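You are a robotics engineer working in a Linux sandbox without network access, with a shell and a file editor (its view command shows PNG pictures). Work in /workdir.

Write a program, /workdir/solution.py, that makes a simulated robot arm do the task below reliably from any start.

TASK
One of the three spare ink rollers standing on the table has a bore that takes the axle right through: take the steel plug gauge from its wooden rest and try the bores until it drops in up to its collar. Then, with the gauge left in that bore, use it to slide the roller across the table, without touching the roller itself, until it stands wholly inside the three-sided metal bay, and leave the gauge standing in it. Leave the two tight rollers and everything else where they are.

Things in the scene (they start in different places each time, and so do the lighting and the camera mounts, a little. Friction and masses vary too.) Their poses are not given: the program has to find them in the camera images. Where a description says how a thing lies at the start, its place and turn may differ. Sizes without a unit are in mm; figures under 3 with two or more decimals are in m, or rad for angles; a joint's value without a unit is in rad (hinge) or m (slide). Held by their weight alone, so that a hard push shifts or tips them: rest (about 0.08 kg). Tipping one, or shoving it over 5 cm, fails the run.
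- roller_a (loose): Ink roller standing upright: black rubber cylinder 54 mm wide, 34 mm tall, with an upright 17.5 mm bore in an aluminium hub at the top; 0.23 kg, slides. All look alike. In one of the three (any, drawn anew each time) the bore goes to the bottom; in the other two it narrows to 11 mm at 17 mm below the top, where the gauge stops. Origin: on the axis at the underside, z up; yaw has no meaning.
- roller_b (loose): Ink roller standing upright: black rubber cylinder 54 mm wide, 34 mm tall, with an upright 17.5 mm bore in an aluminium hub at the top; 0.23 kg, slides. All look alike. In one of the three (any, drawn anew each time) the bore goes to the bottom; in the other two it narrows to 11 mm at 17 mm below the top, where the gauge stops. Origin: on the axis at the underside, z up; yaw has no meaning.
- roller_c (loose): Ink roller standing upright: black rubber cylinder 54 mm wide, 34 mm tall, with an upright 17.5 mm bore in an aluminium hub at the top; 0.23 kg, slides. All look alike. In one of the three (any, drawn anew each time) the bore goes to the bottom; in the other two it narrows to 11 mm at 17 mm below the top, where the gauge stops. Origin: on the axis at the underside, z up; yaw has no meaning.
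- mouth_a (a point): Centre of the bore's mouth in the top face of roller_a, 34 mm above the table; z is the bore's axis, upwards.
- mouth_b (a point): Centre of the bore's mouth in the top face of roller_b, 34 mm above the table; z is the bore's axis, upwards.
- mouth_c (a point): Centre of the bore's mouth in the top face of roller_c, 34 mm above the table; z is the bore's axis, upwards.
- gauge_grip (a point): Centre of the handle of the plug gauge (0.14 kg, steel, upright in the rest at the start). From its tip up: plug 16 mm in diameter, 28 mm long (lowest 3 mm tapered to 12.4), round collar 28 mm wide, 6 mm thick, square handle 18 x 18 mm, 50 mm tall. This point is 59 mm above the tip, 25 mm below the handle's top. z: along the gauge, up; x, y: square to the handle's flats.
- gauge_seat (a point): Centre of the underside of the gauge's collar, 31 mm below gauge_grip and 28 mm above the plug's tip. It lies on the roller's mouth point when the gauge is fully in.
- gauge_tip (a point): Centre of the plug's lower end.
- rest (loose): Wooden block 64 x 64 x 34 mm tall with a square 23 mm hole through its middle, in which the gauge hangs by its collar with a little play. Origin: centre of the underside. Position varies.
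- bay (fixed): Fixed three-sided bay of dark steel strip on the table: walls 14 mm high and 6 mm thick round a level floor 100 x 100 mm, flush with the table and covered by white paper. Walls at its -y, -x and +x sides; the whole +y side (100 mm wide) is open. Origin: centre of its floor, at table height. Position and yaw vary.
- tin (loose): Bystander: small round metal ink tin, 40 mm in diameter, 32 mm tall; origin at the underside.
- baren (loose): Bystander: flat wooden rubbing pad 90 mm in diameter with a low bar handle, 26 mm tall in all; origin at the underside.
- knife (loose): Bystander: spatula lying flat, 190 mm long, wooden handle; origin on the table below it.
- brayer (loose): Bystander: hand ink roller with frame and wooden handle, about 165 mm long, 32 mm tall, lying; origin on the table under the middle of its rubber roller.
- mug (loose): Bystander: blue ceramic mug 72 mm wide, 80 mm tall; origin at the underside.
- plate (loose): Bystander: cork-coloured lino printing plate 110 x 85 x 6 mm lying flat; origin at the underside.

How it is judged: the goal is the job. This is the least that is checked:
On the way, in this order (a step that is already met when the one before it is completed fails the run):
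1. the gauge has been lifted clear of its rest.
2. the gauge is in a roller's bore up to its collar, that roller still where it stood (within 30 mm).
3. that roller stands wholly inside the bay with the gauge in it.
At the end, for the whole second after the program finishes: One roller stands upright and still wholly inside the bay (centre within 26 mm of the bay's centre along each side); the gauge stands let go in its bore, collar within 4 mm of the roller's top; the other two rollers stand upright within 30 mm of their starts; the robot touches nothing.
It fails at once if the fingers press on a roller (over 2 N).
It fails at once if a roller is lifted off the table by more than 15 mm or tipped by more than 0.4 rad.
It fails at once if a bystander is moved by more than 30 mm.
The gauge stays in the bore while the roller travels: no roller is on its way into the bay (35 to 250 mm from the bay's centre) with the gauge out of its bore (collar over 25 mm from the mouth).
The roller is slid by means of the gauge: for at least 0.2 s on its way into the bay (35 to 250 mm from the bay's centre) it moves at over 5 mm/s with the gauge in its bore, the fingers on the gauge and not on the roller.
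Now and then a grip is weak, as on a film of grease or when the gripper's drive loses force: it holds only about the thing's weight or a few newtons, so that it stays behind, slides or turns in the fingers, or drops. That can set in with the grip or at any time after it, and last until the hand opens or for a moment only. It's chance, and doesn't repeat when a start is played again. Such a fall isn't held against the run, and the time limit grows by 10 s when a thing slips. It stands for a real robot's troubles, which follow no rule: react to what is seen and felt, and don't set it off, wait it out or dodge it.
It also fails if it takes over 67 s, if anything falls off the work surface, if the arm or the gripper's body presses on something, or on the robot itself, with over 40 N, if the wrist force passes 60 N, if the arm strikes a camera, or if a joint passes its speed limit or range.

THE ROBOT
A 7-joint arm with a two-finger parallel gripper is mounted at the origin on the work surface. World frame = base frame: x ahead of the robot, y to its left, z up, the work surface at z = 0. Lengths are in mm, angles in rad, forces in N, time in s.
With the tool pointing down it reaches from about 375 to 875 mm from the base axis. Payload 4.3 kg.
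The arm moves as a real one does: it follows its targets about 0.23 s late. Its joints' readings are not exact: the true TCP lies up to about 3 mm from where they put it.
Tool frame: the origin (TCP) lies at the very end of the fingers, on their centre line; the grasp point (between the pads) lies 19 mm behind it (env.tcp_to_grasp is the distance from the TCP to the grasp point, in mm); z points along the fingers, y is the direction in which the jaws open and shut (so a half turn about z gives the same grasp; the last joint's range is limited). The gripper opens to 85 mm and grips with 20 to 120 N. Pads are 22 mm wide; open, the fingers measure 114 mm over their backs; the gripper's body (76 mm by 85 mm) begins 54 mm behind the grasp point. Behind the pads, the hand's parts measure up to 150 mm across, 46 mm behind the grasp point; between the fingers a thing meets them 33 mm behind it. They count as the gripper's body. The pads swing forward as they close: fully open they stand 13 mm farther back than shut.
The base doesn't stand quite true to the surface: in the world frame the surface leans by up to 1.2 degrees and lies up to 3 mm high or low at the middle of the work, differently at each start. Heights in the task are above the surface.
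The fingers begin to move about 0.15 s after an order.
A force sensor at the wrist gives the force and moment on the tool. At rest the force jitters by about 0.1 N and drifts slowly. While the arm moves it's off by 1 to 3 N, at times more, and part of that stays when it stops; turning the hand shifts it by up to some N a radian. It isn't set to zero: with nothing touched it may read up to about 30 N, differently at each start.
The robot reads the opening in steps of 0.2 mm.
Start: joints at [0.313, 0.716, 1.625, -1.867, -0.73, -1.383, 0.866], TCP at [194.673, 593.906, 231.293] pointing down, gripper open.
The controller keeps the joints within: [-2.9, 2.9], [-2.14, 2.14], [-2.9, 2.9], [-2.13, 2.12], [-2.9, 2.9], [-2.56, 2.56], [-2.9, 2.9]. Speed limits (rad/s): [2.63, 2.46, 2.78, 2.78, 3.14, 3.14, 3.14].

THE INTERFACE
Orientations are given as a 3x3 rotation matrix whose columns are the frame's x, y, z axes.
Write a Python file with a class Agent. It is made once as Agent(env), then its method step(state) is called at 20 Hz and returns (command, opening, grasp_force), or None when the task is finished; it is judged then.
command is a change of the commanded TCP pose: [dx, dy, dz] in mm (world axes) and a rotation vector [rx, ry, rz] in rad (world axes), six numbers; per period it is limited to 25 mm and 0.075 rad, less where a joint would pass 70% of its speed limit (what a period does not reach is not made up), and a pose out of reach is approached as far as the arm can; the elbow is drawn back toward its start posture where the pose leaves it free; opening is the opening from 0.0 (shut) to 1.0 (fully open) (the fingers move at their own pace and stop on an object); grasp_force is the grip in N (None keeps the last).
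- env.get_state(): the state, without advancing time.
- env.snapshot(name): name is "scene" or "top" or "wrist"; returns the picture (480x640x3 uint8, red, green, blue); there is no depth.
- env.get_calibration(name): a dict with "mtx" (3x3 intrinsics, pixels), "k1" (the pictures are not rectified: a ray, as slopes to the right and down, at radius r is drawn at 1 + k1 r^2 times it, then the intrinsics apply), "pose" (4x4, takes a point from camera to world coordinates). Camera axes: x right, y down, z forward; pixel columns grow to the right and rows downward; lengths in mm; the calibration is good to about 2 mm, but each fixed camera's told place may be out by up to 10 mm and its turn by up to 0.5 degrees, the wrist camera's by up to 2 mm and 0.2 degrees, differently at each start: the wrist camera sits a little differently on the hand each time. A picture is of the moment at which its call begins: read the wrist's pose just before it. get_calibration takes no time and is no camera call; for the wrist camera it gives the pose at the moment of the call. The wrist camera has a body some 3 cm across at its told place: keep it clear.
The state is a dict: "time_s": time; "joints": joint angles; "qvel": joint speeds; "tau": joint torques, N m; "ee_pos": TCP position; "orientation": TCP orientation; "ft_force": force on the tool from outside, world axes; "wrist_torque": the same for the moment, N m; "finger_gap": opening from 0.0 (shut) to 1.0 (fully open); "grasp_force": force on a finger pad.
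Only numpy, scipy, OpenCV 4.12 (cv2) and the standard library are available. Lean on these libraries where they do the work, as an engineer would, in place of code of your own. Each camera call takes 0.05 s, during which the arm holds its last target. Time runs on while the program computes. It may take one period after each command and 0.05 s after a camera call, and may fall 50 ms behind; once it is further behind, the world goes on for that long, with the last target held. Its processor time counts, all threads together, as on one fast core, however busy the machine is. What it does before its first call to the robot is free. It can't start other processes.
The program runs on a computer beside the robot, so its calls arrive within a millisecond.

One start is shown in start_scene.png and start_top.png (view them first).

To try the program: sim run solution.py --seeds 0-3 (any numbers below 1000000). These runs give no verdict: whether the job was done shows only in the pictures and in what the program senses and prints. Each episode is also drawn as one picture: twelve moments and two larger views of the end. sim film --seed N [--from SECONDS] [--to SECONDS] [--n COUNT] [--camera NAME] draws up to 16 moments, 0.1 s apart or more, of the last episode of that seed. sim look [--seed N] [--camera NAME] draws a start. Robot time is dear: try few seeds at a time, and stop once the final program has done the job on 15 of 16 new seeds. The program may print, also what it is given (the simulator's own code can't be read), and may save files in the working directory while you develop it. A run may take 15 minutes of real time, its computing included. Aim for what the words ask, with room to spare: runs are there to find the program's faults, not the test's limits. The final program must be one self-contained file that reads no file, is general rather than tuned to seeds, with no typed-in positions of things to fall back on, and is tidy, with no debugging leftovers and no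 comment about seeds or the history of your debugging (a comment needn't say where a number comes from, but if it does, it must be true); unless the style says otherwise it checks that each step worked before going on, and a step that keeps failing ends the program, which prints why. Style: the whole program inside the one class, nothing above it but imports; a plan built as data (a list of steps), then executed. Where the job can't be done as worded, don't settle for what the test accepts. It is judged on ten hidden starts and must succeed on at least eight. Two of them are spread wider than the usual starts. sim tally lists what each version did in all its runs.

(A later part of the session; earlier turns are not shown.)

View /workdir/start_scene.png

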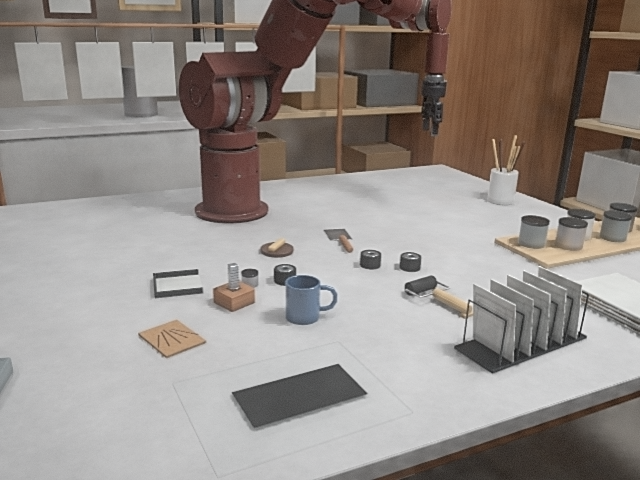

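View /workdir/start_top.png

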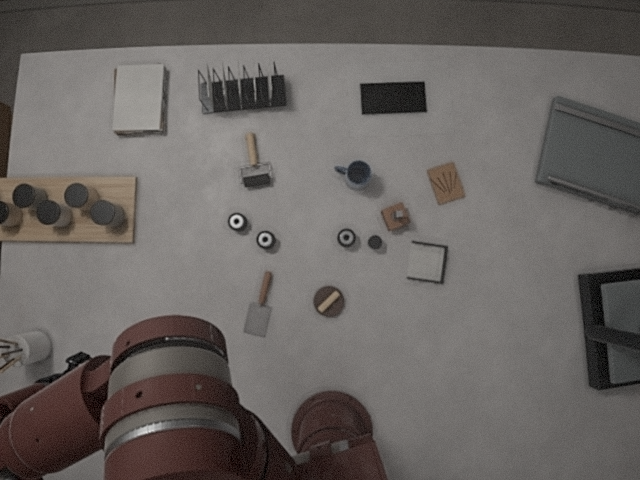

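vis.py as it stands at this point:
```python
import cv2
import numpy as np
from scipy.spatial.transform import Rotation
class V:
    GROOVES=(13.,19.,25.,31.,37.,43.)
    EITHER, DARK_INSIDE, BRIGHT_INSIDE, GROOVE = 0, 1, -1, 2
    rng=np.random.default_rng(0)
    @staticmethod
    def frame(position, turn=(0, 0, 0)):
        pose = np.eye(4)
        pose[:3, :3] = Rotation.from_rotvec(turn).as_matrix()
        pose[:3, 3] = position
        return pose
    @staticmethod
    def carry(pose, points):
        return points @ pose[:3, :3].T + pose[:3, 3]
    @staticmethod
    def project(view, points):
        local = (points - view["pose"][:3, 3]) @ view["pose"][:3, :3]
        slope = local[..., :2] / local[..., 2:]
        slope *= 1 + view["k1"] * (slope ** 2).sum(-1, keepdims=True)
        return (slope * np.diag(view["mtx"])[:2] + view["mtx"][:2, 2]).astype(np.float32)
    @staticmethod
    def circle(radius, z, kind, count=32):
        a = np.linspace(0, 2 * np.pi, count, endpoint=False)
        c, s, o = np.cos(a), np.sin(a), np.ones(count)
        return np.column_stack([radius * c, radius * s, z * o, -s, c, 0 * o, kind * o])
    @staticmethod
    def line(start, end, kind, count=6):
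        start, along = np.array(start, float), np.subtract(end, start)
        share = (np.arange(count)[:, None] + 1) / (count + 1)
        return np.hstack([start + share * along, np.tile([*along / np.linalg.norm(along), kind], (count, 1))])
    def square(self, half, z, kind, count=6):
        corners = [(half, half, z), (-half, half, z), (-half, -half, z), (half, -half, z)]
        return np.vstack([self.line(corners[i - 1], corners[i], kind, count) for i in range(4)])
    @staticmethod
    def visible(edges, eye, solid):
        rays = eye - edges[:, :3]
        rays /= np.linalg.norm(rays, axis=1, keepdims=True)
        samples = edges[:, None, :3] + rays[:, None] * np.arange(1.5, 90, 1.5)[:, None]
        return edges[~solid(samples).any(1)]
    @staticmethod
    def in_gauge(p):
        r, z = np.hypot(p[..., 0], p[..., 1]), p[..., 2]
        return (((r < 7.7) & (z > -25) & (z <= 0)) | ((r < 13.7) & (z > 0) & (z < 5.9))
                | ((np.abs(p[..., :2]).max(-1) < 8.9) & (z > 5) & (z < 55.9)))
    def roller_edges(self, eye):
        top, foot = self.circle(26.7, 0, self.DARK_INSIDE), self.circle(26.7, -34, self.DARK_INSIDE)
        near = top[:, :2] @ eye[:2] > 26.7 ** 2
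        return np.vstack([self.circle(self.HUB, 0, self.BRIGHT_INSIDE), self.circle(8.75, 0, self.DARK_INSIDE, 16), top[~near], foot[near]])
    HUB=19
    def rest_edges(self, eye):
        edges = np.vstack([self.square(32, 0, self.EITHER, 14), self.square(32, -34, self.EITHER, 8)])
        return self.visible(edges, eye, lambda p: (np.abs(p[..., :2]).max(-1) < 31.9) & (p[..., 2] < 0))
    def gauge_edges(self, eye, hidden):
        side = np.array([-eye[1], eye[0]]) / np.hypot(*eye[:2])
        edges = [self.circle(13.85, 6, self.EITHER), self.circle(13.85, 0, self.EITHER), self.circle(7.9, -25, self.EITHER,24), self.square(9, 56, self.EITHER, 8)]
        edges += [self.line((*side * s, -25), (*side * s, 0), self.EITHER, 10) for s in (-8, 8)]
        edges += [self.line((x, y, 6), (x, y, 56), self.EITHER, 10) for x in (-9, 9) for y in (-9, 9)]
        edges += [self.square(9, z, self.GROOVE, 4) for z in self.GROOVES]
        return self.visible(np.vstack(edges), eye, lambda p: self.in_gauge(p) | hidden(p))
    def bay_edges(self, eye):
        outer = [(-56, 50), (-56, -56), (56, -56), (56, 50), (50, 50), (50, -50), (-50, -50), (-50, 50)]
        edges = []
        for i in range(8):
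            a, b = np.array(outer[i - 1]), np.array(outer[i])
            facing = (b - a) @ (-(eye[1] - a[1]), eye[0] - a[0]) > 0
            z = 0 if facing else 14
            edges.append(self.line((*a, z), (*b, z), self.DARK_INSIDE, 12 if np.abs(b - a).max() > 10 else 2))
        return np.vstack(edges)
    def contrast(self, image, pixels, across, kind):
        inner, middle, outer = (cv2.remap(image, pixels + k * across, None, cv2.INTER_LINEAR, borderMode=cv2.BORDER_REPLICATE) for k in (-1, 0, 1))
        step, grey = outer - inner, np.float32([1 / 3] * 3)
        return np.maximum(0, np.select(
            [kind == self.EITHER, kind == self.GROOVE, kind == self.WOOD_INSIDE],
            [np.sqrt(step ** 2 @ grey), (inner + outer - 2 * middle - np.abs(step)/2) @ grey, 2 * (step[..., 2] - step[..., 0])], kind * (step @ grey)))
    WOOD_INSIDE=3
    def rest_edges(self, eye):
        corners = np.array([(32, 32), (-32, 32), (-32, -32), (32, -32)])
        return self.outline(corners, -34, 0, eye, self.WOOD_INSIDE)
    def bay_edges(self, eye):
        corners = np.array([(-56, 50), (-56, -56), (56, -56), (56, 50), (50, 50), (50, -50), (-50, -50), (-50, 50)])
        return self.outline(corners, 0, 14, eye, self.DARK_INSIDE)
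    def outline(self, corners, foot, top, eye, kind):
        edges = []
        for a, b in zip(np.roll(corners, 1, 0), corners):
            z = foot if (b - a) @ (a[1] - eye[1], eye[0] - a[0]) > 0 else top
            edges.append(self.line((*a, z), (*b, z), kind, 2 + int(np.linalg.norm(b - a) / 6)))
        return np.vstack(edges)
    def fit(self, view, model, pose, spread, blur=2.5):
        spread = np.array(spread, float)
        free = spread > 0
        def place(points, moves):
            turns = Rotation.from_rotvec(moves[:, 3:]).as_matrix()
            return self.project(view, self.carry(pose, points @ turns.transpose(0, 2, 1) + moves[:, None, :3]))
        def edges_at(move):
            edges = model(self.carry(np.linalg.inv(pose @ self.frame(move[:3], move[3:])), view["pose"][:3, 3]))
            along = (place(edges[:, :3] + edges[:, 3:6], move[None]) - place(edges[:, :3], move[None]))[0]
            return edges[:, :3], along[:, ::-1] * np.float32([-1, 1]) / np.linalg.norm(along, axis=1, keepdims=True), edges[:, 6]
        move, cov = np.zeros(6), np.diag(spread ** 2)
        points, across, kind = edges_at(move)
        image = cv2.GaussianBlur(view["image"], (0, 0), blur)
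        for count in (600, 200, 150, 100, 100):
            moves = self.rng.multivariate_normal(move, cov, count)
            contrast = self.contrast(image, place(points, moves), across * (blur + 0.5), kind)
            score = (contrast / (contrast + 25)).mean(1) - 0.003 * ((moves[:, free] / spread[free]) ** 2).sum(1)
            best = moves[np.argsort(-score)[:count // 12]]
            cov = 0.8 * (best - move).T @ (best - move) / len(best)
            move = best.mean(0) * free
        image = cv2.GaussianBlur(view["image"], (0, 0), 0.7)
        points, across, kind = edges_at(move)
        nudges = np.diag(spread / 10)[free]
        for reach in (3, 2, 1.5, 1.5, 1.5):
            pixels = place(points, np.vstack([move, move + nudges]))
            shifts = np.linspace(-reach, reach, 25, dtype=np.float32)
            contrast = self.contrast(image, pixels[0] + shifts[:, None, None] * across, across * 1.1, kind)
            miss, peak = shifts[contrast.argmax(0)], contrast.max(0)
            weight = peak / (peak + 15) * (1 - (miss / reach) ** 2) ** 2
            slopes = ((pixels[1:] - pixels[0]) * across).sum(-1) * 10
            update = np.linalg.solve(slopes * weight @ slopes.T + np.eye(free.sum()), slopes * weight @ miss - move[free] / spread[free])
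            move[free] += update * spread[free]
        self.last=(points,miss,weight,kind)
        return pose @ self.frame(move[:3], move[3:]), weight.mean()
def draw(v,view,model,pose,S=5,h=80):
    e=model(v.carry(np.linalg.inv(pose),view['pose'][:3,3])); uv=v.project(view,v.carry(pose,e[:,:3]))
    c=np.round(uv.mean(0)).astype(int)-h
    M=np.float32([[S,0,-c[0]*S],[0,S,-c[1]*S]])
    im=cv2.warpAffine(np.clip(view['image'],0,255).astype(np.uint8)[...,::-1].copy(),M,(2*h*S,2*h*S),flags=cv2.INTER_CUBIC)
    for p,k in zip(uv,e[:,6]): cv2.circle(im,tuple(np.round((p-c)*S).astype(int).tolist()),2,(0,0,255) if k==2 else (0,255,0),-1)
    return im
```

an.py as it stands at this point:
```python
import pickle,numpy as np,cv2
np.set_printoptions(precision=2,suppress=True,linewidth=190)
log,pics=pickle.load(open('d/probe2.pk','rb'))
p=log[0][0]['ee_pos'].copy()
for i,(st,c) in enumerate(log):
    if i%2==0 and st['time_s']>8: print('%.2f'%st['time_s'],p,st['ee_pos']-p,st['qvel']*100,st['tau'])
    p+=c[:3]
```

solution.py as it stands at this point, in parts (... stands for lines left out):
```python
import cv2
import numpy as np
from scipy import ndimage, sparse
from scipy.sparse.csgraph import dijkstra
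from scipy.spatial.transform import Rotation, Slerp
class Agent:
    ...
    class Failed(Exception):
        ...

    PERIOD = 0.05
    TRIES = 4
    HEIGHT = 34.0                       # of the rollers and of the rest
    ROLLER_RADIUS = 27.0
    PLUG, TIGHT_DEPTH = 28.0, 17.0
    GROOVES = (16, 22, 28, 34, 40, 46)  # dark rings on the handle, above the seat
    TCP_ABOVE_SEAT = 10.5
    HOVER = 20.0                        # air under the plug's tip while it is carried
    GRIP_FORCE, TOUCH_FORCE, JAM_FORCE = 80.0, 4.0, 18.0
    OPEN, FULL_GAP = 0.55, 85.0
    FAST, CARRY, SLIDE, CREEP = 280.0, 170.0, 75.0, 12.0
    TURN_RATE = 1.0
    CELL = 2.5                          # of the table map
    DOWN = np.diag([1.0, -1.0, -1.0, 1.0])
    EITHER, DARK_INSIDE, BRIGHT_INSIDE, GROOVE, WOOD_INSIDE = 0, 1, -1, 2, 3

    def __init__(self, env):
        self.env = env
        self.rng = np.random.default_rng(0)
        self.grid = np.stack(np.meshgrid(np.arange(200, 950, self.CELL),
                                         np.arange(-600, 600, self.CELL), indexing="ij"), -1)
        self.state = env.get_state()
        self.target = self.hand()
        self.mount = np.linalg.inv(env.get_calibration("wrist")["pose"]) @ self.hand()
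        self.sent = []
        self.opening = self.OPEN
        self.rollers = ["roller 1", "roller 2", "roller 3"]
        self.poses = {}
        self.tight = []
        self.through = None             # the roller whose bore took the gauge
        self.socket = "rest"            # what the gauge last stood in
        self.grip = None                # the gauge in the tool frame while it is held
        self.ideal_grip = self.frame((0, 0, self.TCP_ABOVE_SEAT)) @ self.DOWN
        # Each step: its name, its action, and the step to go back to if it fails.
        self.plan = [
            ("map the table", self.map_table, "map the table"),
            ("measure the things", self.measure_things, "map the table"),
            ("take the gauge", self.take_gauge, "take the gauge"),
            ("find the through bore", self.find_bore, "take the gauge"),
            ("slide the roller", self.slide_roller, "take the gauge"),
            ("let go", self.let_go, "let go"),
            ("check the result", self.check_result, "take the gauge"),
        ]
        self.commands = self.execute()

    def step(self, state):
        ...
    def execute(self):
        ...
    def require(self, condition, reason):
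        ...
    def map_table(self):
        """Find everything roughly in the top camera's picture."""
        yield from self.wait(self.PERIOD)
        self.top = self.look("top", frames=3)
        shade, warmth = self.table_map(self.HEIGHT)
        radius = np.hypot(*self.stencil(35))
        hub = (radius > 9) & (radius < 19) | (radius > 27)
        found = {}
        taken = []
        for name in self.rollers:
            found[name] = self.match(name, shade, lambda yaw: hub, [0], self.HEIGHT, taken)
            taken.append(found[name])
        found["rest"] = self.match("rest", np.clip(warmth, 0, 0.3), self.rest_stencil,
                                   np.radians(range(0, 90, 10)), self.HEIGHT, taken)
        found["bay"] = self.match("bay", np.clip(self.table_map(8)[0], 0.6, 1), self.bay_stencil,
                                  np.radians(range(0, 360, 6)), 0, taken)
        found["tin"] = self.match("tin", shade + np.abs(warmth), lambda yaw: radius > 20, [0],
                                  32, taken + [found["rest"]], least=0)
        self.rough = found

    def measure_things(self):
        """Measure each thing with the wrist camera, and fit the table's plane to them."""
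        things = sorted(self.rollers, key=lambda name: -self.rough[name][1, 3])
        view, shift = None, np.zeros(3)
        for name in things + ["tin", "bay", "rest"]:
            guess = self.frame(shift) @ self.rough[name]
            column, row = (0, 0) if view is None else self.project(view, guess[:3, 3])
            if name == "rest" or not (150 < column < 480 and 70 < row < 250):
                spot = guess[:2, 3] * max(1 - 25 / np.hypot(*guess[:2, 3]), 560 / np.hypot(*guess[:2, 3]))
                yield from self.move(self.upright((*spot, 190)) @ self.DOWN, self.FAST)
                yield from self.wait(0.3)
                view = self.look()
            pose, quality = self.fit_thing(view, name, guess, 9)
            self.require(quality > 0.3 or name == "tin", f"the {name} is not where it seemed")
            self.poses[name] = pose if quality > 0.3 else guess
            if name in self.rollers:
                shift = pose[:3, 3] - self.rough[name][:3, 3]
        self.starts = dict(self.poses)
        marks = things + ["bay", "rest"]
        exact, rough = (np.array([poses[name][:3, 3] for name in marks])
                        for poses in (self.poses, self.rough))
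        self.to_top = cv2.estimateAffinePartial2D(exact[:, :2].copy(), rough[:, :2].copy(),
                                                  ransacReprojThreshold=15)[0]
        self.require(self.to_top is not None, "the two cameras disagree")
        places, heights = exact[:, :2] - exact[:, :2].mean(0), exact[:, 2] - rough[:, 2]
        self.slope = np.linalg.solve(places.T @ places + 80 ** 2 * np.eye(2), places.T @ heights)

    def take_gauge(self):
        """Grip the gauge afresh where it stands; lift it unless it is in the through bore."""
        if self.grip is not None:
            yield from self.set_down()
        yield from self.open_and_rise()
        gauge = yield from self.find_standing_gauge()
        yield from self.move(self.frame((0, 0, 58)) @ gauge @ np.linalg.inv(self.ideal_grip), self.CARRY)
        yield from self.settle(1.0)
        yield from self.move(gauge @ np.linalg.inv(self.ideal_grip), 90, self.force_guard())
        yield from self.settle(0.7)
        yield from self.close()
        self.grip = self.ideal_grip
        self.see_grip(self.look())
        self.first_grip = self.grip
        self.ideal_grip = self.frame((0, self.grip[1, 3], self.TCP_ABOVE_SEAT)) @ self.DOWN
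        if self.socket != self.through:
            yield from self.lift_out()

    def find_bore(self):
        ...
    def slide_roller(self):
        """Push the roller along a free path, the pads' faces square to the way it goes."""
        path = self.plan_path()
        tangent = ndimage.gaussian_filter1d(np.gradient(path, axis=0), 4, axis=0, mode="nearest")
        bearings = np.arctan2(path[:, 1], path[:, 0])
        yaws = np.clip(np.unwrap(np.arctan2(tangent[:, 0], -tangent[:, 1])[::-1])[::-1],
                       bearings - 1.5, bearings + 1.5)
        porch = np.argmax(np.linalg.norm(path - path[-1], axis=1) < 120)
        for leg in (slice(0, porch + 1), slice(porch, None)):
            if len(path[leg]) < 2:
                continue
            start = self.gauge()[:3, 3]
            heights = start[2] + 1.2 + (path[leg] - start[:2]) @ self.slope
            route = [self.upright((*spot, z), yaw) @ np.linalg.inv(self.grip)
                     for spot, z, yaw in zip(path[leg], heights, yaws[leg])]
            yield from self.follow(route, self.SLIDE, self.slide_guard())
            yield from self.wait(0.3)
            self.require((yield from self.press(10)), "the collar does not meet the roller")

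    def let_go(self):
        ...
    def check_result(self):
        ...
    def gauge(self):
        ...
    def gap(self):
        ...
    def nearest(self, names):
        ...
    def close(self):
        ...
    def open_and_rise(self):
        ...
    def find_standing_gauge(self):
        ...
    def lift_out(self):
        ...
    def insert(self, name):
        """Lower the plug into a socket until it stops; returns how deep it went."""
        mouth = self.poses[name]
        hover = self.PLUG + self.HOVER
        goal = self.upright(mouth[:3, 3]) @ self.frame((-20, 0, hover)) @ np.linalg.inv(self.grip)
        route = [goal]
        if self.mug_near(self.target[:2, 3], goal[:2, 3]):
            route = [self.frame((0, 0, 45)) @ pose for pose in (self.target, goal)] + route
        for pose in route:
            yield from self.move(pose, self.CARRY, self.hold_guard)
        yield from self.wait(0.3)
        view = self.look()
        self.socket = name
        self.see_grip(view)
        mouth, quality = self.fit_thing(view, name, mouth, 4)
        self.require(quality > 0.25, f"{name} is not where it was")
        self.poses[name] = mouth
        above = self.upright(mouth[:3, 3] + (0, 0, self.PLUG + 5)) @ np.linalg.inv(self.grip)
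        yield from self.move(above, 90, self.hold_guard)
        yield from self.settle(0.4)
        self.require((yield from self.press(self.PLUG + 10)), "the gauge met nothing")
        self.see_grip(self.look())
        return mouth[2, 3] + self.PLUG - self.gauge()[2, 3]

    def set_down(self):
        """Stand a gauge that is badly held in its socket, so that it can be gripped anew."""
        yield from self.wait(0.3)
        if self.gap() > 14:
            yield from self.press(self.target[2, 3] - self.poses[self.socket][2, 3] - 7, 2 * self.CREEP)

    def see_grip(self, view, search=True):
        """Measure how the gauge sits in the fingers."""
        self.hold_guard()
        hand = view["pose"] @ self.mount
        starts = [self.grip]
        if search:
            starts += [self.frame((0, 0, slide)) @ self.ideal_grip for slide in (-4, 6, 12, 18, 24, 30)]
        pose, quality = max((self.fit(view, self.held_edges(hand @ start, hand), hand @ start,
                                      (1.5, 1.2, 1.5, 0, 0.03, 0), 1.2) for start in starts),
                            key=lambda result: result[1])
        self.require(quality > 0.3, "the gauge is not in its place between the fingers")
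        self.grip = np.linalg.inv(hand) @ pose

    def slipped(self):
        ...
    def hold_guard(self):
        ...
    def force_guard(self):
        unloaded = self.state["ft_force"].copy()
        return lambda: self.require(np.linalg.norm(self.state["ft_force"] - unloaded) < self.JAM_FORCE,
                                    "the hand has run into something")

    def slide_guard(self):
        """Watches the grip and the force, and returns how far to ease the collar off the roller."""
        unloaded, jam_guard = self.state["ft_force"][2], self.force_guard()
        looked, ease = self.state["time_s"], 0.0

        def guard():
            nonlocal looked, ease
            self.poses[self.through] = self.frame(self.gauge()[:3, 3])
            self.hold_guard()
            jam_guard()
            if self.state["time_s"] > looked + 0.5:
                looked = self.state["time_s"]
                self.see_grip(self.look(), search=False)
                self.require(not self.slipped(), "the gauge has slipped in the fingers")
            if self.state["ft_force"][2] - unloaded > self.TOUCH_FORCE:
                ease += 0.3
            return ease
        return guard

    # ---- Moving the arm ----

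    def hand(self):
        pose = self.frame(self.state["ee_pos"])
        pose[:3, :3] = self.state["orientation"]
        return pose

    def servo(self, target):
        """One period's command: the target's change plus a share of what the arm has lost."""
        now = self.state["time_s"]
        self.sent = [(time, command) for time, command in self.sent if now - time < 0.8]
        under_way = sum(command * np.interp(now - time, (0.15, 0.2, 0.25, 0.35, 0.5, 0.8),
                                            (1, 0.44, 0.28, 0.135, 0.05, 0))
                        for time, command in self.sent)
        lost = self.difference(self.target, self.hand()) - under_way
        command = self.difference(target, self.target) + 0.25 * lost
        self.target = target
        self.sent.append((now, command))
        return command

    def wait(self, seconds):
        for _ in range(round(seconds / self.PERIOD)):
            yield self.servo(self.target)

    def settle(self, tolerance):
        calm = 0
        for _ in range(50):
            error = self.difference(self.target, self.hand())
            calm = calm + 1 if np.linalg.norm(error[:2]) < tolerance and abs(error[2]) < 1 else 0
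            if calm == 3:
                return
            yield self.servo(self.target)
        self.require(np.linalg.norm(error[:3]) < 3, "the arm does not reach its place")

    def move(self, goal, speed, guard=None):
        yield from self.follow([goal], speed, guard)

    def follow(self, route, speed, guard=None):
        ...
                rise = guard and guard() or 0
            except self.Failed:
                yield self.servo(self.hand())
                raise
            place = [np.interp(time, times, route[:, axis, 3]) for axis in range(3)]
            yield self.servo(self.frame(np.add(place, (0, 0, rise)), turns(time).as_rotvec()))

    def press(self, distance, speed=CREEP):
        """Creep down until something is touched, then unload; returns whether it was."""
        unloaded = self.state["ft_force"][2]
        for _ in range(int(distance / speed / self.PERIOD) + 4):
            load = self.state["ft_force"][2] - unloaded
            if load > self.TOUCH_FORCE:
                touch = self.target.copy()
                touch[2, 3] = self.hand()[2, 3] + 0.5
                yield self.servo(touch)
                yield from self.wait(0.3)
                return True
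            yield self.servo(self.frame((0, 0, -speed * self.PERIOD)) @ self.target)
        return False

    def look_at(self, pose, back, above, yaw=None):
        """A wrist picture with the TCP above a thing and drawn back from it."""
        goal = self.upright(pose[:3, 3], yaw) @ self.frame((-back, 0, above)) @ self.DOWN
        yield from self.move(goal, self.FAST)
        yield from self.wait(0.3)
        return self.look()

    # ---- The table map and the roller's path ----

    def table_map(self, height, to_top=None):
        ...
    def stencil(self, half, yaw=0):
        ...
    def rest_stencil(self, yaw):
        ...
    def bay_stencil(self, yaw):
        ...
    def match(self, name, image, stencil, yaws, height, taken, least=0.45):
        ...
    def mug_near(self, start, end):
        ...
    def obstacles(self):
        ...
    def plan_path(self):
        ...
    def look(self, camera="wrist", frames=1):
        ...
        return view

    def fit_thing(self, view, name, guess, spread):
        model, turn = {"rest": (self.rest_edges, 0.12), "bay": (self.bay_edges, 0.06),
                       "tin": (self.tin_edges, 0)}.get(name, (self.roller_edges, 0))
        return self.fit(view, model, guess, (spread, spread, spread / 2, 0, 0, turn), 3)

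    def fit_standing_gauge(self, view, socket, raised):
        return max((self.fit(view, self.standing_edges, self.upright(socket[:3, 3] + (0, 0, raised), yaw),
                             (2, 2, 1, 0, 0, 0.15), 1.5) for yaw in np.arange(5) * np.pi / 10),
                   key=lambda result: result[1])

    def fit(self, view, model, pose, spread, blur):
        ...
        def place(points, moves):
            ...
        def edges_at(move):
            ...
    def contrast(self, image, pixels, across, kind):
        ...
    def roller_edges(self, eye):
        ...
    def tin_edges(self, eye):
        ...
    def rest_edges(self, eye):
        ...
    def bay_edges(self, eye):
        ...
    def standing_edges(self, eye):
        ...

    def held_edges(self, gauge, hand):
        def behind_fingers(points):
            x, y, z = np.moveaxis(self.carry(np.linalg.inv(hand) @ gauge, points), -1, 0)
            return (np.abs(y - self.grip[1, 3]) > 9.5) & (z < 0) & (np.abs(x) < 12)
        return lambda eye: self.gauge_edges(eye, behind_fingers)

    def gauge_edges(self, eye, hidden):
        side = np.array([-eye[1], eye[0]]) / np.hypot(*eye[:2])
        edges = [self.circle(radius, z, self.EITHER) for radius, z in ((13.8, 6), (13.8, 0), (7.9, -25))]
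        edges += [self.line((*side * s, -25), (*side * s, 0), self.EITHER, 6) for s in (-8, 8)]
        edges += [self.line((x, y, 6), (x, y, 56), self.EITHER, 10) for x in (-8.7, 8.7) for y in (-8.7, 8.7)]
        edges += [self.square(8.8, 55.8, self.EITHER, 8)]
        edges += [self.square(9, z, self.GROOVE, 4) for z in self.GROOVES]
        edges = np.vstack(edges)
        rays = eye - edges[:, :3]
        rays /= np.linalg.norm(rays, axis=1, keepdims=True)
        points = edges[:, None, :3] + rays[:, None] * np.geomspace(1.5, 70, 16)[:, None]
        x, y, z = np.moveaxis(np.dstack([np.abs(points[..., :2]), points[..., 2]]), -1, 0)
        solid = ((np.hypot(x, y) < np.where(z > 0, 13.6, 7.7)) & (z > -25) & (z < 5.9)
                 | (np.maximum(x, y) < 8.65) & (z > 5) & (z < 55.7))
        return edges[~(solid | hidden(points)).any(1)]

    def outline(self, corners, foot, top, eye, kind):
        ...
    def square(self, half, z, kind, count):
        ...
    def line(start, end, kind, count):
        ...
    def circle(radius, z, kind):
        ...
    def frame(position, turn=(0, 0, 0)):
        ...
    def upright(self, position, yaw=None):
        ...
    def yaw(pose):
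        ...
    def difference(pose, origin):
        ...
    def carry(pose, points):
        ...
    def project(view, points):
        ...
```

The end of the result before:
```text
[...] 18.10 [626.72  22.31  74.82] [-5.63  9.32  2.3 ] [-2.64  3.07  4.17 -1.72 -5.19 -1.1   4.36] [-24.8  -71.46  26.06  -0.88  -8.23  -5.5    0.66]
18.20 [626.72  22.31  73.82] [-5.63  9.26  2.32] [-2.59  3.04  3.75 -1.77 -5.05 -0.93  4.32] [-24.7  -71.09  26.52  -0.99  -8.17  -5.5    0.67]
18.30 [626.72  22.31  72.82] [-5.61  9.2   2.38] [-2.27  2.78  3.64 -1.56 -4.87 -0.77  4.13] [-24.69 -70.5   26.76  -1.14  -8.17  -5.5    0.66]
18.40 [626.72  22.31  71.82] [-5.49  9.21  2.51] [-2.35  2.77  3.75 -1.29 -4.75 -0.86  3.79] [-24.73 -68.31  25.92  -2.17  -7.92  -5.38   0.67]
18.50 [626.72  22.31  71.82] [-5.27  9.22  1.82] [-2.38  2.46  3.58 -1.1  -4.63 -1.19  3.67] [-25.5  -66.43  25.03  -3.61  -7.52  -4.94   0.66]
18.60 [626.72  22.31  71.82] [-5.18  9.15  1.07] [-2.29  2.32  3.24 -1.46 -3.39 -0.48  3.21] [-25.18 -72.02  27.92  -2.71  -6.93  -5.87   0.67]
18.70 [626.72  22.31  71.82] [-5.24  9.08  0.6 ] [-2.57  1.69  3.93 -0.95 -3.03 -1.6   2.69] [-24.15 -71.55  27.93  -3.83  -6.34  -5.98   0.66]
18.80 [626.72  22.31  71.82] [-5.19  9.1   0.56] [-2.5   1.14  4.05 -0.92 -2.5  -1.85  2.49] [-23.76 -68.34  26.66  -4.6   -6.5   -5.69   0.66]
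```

```bash
cd /workdir; python3 - <<'E'
s=open('/workdir/solution.py').read()
def rep(a,b):
    global s
    assert s.count(a)==1,(s.count(a),a)
    s=s.replace(a,b)
def between(a,b,new):
    global s
    i=s.index(a); j=s.index(b,i); s=s[:i]+new+s[j:]
rep("TCP_ABOVE_SEAT = 10.5","TCP_ABOVE_SEAT = 11.5")
rep('''    GRIP_FORCE, TOUCH_FORCE, JAM_FORCE = 80.0, 4.0, 18.0
''','''    FLOAT = 2.0                         # air under the collar while the roller slides
    GRIP_FORCE, TOUCH_FORCE, ENTRY_FORCE, JAM_FORCE = 80.0, 4.0, 12.0, 22.0
''')
rep("280.0, 170.0, 75.0, 12.0","300.0, 170.0, 75.0, 8.0")
rep("    TURN_RATE = 1.0\n","    TURN_RATE = 1.0\n    ELBOW_LIMIT = -2.13\n")
rep("        self.sent = []\n","        self.sent = []\n        self.steady = 40                # periods since the arm may last have lost motion\n        self.unloaded = self.state[\"ft_force\"]\n")
between("    def servo(","    def wait(",'''    def servo(self, target):
        """One period's command: the target's change plus a share of what the arm has lost.

        The controller drops motion when the elbow runs into its limit. Elsewhere the error is
        mostly passing joint friction, so it is averaged over a longer and longer time.
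        """
        now = self.state["time_s"]
        self.sent = [(time, command) for time, command in self.sent if now - time < 0.8]
        under_way = sum((command * np.interp(now - time, (0.15, 0.2, 0.25, 0.35, 0.5, 0.8),
                                             (1, 0.44, 0.28, 0.135, 0.05, 0))
                         for time, command in self.sent), np.zeros(6))
        lost = self.difference(self.target, self.hand()) - under_way
        at_limit = self.state["joints"][3] < self.ELBOW_LIMIT + 0.025 and np.linalg.norm(under_way[:2]) > 8
        self.steady = 6 if at_limit or np.linalg.norm(lost[:3]) > 10 else min(self.steady + 1, 40)
        command = self.difference(target, self.target) + lost / self.steady
        self.target = target
        self.sent.append((now, command))
        return command

''')
between("    def settle(","    def move(",'''    def settle(self, tolerance):
        for _ in range(30):
            error = np.linalg.norm(self.difference(self.target, self.hand())[:3])
            if error < tolerance:
                return
            yield self.servo(self.target)
        self.require(error < 4, "the arm does not reach its place")

''')
between("    def press(","    def look_at(",'''    def press(self, distance, entry=0):
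        """Creep down to a touch and ease off again; returns the gauge's height at the touch.

        Over the first `entry` mm it presses harder, so that the taper can centre the plug.
        """
        top = self.hand()[2, 3]
        for _ in range(int(distance / self.CREEP / self.PERIOD) + 4):
            if self.load() > (self.ENTRY_FORCE if top - self.hand()[2, 3] < entry else self.TOUCH_FORCE):
                break
            yield self.servo(self.frame((0, 0, -self.CREEP * self.PERIOD)) @ self.target)
        else:
            return None
        touch = self.hand()[2, 3]
        yield self.servo(self.frame((0, 0, touch + self.FLOAT - self.target[2, 3])) @ self.target)
        yield from self.wait(0.3)
        for _ in range(20):
            if self.load() > self.TOUCH_FORCE:
                yield self.servo(self.target)
        return touch

    def load(self):
        return self.state["ft_force"][2] - self.unloaded[2]

''')
rep("returns the gauge's height at the touch","returns the TCP's height at the touch, if any")
rep('''        above = self.upright(mouth[:3, 3] + (0, 0, self.PLUG + 5)) @ np.linalg.inv(self.grip)
        yield from self.move(above, 90, self.hold_guard)
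        yield from self.settle(0.4)
        self.require((yield from self.press(self.PLUG + 10)), "the gauge met nothing")
        self.see_grip(self.look())
        return mouth[2, 3] + self.PLUG - self.gauge()[2, 3]
''','''        for air, speed in ((17, 90), (5, 16)):
            above = self.upright(mouth[:3, 3] + (0, 0, self.PLUG + air)) @ np.linalg.inv(self.grip)
            yield from self.move(above, speed, self.hold_guard)
        self.unloaded = self.state["ft_force"]
        touch = yield from self.press(self.PLUG + 14, entry=16)
        self.require(touch is not None, "the gauge met nothing")
        self.see_grip(self.look())
        return mouth[2, 3] + self.PLUG - (touch + self.gauge()[2, 3] - self.hand()[2, 3])
''')
rep('''self.target[2, 3] - self.poses[self.socket][2, 3] - 7, 2 * self.CREEP)''','''self.target[2, 3] - self.poses[self.socket][2, 3] - 7)''')
rep('''            start = self.gauge()[:3, 3]
            heights = start[2] + 1.2 + (path[leg] - start[:2]) @ self.slope
''','''            start = (self.target @ self.grip)[:3, 3]
            heights = start[2] + (path[leg] - start[:2]) @ self.slope
''')
rep('''            self.require((yield from self.press(10)), "the collar does not meet the roller")
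''','''            if leg.stop:
                self.unloaded = self.state["ft_force"] if self.load() < self.TOUCH_FORCE else self.unloaded
                self.require((yield from self.press(12)), "the collar does not meet the roller")
''')
rep('''        unloaded = self.state["ft_force"].copy()
        return lambda: self.require(np.linalg.norm(self.state["ft_force"] - unloaded) < self.JAM_FORCE,
                                    "the hand has run into something")
''','''        self.require(np.linalg.norm(self.state["ft_force"] - self.unloaded) < self.JAM_FORCE,
                     "the hand has run into something")
''')
rep('''        unloaded, jam_guard = self.state["ft_force"][2], self.force_guard()
''','')
rep("            jam_guard()\n","            self.force_guard()\n")
rep('''self.state["ft_force"][2] - unloaded > self.TOUCH_FORCE:
                ease''','''self.load() > 1.5 * self.TOUCH_FORCE:
                ease''')
rep('''        yield from self.move(self.frame((0, 0, 58)) @ gauge @ np.linalg.inv(self.ideal_grip), self.CARRY)
        yield from self.settle(1.0)
        yield from self.move(gauge @ np.linalg.inv(self.ideal_grip), 90, self.force_guard())
        yield from self.settle(0.7)
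''','''        goal = gauge @ np.linalg.inv(self.ideal_grip)
        self.unloaded = self.state["ft_force"]
        yield from self.follow([self.frame((0, 0, 52)) @ goal, goal], 80, self.force_guard)
        yield from self.settle(1.5)
''')
rep('''                spot = guess[:2, 3] * max(1 - 25 / np.hypot(*guess[:2, 3]), 560 / np.hypot(*guess[:2, 3]))
                yield from self.move(self.upright((*spot, 190)) @ self.DOWN, self.FAST)
                yield from self.wait(0.3)
                view = self.look()
''','''                lean = max(0, 610 - np.hypot(*guess[:2, 3])) / 480
                view = yield from self.look_at(guess, 25, 190 - guess[2, 3], lean=lean)
''')
rep('''    def look_at(self, pose, back, above, yaw=None):
        """A wrist picture with the TCP above a thing and drawn back from it."""
        goal = self.upright(pose[:3, 3], yaw) @ self.frame((-back, 0, above)) @ self.DOWN
''','''    def look_at(self, pose, back, above, yaw=None, lean=0):
        """A wrist picture from above a thing; leaning outward keeps the elbow off its limit."""
        goal = (self.upright(pose[:3, 3], yaw) @ self.frame((0, 0, 0), (0, lean, 0))
                @ self.frame((-back, 0, above)) @ self.DOWN)
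''')
rep('''        yield from self.wait(self.PERIOD)
        self.top =''','''        if np.linalg.norm(self.difference(self.home, self.target)) > 0:
            yield from self.move(self.home, self.FAST)
            yield from self.wait(0.4)
        self.top =''')
rep("self.target = self.hand()\n","self.home = self.target = self.hand()\n")
rep("if np.linalg.norm(self.difference(self.home, self.target)) > 0:","if self.target is not self.home:")
rep("for x in (-8.7, 8.7) for y in (-8.7, 8.7)]","for x in (-9, 9) for y in (-9, 9)]")
rep("self.square(8.8, 55.8,","self.square(9, 56,")
rep("< 8.65) & (z > 5) & (z < 55.7)","< 8.95) & (z > 5) & (z < 55.9)")
rep('''        edges += [self.square(9, z, self.GROOVE, 4) for z in self.GROOVES]
''','''        grooves = np.vstack([self.square(9, z, self.GROOVE, 4) for z in self.GROOVES])
        edges += [grooves[grooves[:, [4, 3]] @ (eye[:2] * (1, -1)) > 30]]
''')
open('/workdir/solution.py','w').write(s)
E
cat > t4.py <<'E'
import pickle,numpy as np,cv2,time,sys,glob
from solution import Agent
np.set_printoptions(precision=2,suppress=True,linewidth=170)
log0,pics=pickle.load(open('d/probe2.pk','rb'))
class Env:
    def get_state(s): return pics[0][4]
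    def get_calibration(s,n): return pics[0][3]
a=Agent(Env())
log,views,fits=pickle.load(open('d/run_608_-140.pk','rb'))
V=[v for v in views if v['t']>13]+[dict(c,image=im) for t,n,im,c,s in pics[4:]]
for v in V:
    v['image']=v['image'].astype(np.float32); a.grip=a.ideal_grip; a.hold_guard=lambda:0
    Q=[];f=Agent.fit
    def fit(*x):
        r=f(a,*x);Q.append(r[1]);return r
    a.fit=fit
    a.see_grip(v); print(a.grip[:3,3],a.grip[0,2].round(3),a.carry(a.grip,np.array([0,0,-28])),np.array(Q))
E
python3 t4.py
```

```text
[ 0.92 -0.88  8.32] 0.008 [ 0.71 -0.88 36.32] [0.31 0.34 0.33 0.25 0.2  0.27 0.19]
[ 0.84 -0.89  8.55] 0.008 [ 0.62 -0.89 36.55] [0.4  0.41 0.37 0.29 0.23 0.29 0.24]
[ 0.86 -0.89  8.5 ] 0.004 [ 0.74 -0.89 36.5 ] [0.51 0.52 0.37 0.3  0.28 0.29 0.3 ]
[ 1.26 -0.99  9.41] -0.017 [ 1.74 -0.99 37.41] [0.48 0.42 0.4  0.3  0.28 0.33 0.31]
[ 0.84 -0.94  8.62] 0.003 [ 0.77 -0.94 36.62] [0.51 0.52 0.36 0.33 0.18 0.28 0.29]
[-1.63 -1.15 13.95] -0.031 [-0.75 -1.15 41.93] [0.45 0.41 0.46 0.27 0.25 0.28 0.3 ]
[-1.29 -1.12 12.75] -0.021 [-0.71 -1.12 40.74] [0.51 0.48 0.49 0.34 0.3  0.32 0.28]
[-1.45 -0.99 12.49] -0.013 [-1.08 -0.99 40.49] [0.51 0.41 0.49 0.36 0.29 0.3  0.29]
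[-1.3  -1.01 12.57] -0.018 [-0.8  -1.01 40.57] [0.53 0.43 0.49 0.37 0.35 0.34 0.3 ]
[-1.23 -1.06 12.42] -0.018 [-0.73 -1.06 40.41] [0.54 0.43 0.38 0.37 0.35 0.34 0.31]
```

```bash
cd /workdir; cat > ed.py <<'E'
s=open('/workdir/solution.py').read()
def rep(a,b):
    global s
    assert s.count(a)==1,(s.count(a),a)
    s=s.replace(a,b)
def between(a,b,new):
    global s
    i=s.index(a); j=s.index(b,i); s=s[:i]+new+s[j:]
def save(): open('/workdir/solution.py','w').write(s)
E
python3 - <<'E'
from ed import *
rep('''        self.require(quality > 0.3, "the gauge is not in its place''','''        pose, quality = self.fit(view, self.held_edges(pose, hand), pose, (0.7, 0.5, 1, 0, 0.015, 0), 0.7)
        self.require(quality > 0.3, "the gauge is not in its place''')
between("        def behind_fingers","    def gauge_edges",'''        def hidden(points):
            x, y, z = np.moveaxis(self.carry(np.linalg.inv(hand) @ gauge, points), -1, 0)
            sunk = self.carry(gauge, points)[..., 2] < self.poses[self.socket][2, 3]
            return sunk | (np.abs(y - self.grip[1, 3]) > 9.5) & (z < 0) & (np.abs(x) < 12)
        return lambda eye: self.gauge_edges(eye, hidden)

''')
save()
E
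python3 - <<'E'
s=open('/workdir/hook.py').read()
s=s.replace("    def fit_standing_gauge","""    def press(s,*a,**k):
        n=len(s.log); r=yield from super().press(*a,**k)
        L=s.log[n:]; F=np.array([x[0]['ft_force']-s.unloaded for x in L]); E=np.array([x[0]['ee_pos']-x[2][:3,3] for x in L])
        VERB and print('    press peak',np.abs(F).max(0),'before stop',np.abs(F[:-9]).max(0) if len(F)>9 else '','xy err',np.abs(E[:30,:2]).max(0),'end load %.1f'%s.load()); return r
    def fit_standing_gauge""")
open('/workdir/hook.py','w').write(s)
E
cat solution.py hook.py > dev.py; sim run dev.py --seeds 0-1
```

```text
seed 0: ran (48.42 s, 1.22 s of it while the program computed)
  peaks (forces smoothed over 0.04 s; joint_speed as a share of its limit): {'wrist_N': 40.22, 'joint_speed': 0.26}
  printed:
    [0.0] map the table
    [0.0] measure the things
        roller 3 [580.92 336.84  36.76] 0.76
        roller 2 [608.99 252.02  35.86] 0.77
        roller 1 [623.49  31.15  33.88] 0.78
        tin [532.74 -51.59  39.82] 0.65
        bay [ 438.84 -277.32   -0.51] 0.53
        rest [ 598.6  -140.27   32.51] 0.65
    [7.9] take the gauge
        rest [ 597.89 -140.19   31.7 ] 0.61
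        standing [ 598.71 -141.02   31.09] 0.72 0.26
        [11.9] grip [-2.25 -1.4  17.  ] -0.026 [0.38 0.39 0.43 0.33 0.3  0.37 0.38 0.41] 17.0
        [13.2] grip [-2.33 -1.48 16.9 ] -0.02 [0.41 0.41 0.42 0.29 0.24 0.25 0.25 0.43] 17.0
    [13.2] find the through bore
        [14.8] grip [ 0.44 -0.98 10.13] 0.002 [0.48 0.51 0.47 0.34 0.29 0.26 0.28 0.54] 17.0
        roller 1 [623.78  30.92  34.31] 0.7
        press peak [11.84  3.08 39.89] before stop [11.84  3.08 39.89] xy err [1.46 0.59] end load 22.9
        [22.2] grip [ 0.73 -0.96 10.61] -0.012 [0.52 0.41 0.41 0.41 0.41 0.41 0.48 0.51] 17.0
    22.2 s: the gauge goes 28.1 mm into roller 1
    log 608_-140
    22.2 s: 'find the through bore' failed: the gauge has slipped in the fingers
    [22.2] take the gauge
        press peak [ 4.31  4.39 19.16] before stop [ 4.31  4.32 19.16] xy err [0.18 0.2 ] end load 4.0
        roller 1 [623.17  32.55  34.77] 0.5
        standing [623.37  32.52  35.02] 0.09 0.34
        [27.5] grip [-0.11 -0.93 12.9 ] -0.014 [0.51 0.43 0.5  0.32 0.36 0.33 0.45 0.51] 17.0
    [27.5] find the through bore
    [27.5] slide the roller
    log 608_-140
    27.8 s: 'slide the roller' failed: the hand has run into something
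    [27.8] take the gauge
        press peak [ 7.36  2.23 31.57] before stop [ 7.36  2.23 31.57] xy err [0.23 0.14] end load 11.3
        roller 1 [623.07  32.61  34.18] 0.5
        standing [623.38  32.18  34.55] 0.16 0.36
        [34.1] grip [-0.03 -0.91 12.7 ] -0.018 [0.52 0.44 0.52 0.39 0.36 0.35 0.46 0.53] 17.0
    [34.1] find the through bore
    [34.1] slide the roller
    log 608_-140
    34.4 s: 'slide the roller' failed: the hand has run into something
    [34.4] take the gauge
        press peak [ 4.08  0.88 24.68] before stop [ 3.77  0.57 24.68] xy err [0.03 0.03] end load 14.9
        roller 1 [623.01  32.6   34.04] 0.52
        standing [623.58  32.25  34.32] 0.14 0.36
        [40.4] grip [ 0.1  -0.89 12.37] -0.019 [0.47 0.45 0.47 0.37 0.29 0.33 0.42 0.48] 17.2
    [40.4] find the through bore
    [40.4] slide the roller
    log 608_-140
    40.7 s: 'slide the roller' failed: the hand has run into something
    [40.7] take the gauge
        press peak [ 4.46  1.44 28.02] before stop [ 4.28  0.53 28.02] xy err [0.03 0.04] end load 17.2
        roller 1 [623.05  32.62  34.11] 0.51
        standing [623.79  31.74  34.25] 0.17 0.35
        [46.8] grip [ 0.1  -0.91 12.32] -0.018 [0.5  0.37 0.47 0.37 0.34 0.34 0.42 0.5 ] 17.0
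    [46.8] find the through bore
    [46.8] slide the roller
    log 608_-140
    giving up: 'slide the roller' failed 4 times, last: the hand has run into something
    bay offset [188.94 306.68  34.82] moved [0.7, 0.0, 0.0]
    log 608_-140
seed 1: ran (35.53 s, 1.28 s of it while the program computed)
  peaks (forces smoothed over 0.04 s; joint_speed as a share of its limit): {'wrist_N': 1.21, 'joint_speed': 0.67}
  printed:
    [0.0] map the table
    [0.0] measure the things
        roller 3 [550.03 333.14  31.15] 0.72
        roller 1 [566.4  213.42  28.6 ] 0.72
        roller 2 [539.88 107.8   30.07] 0.74
        tin [566.06 -52.    35.79] 0.5
        bay [ 389.87 -209.88    2.82] 0.23
    log 658_-72
    6.4 s: 'measure the things' failed: the bay is not where it seemed
    [6.4] map the table
    [10.0] measure the things
        roller 3 [549.43 333.29  30.93] 0.71
        roller 1 [565.69 213.7   28.48] 0.71
        roller 2 [539.61 108.24  30.05] 0.72
        tin [563.48 -53.25  31.37] 0.43
        bay [ 386.53 -208.72   -2.11] 0.27
    log 658_-72
    15.7 s: 'measure the things' failed: the bay is not where it seemed
    [15.7] map the table
    [19.2] measure the things
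        roller 3 [549.43 333.3   31.01] 0.72
        roller 1 [565.72 213.68  28.42] 0.71
        roller 2 [539.45 108.19  29.53] 0.72
        tin [563.54 -53.58  30.97] 0.42
        bay [ 388.13 -208.9    -0.27] 0.28
    log 658_-72
    24.9 s: 'measure the things' failed: the bay is not where it seemed
    [24.9] map the table
    [28.5] measure the things
        roller 3 [549.47 333.31  31.11] 0.71
        roller 1 [565.71 213.69  28.44] 0.72
        roller 2 [539.48 108.17  29.66] 0.72
        tin [563.48 -53.84  30.55] 0.42
        bay [ 386.96 -208.74   -1.45] 0.27
    log 658_-72
    giving up: 'measure the things' failed 4 times, last: the bay is not where it seemed
    log 658_-72
seed 0 drawn, picture: /workdir/pics/film_8_0.png
seed 1 drawn, picture: /workdir/pics/film_8_1.png
2 run
```

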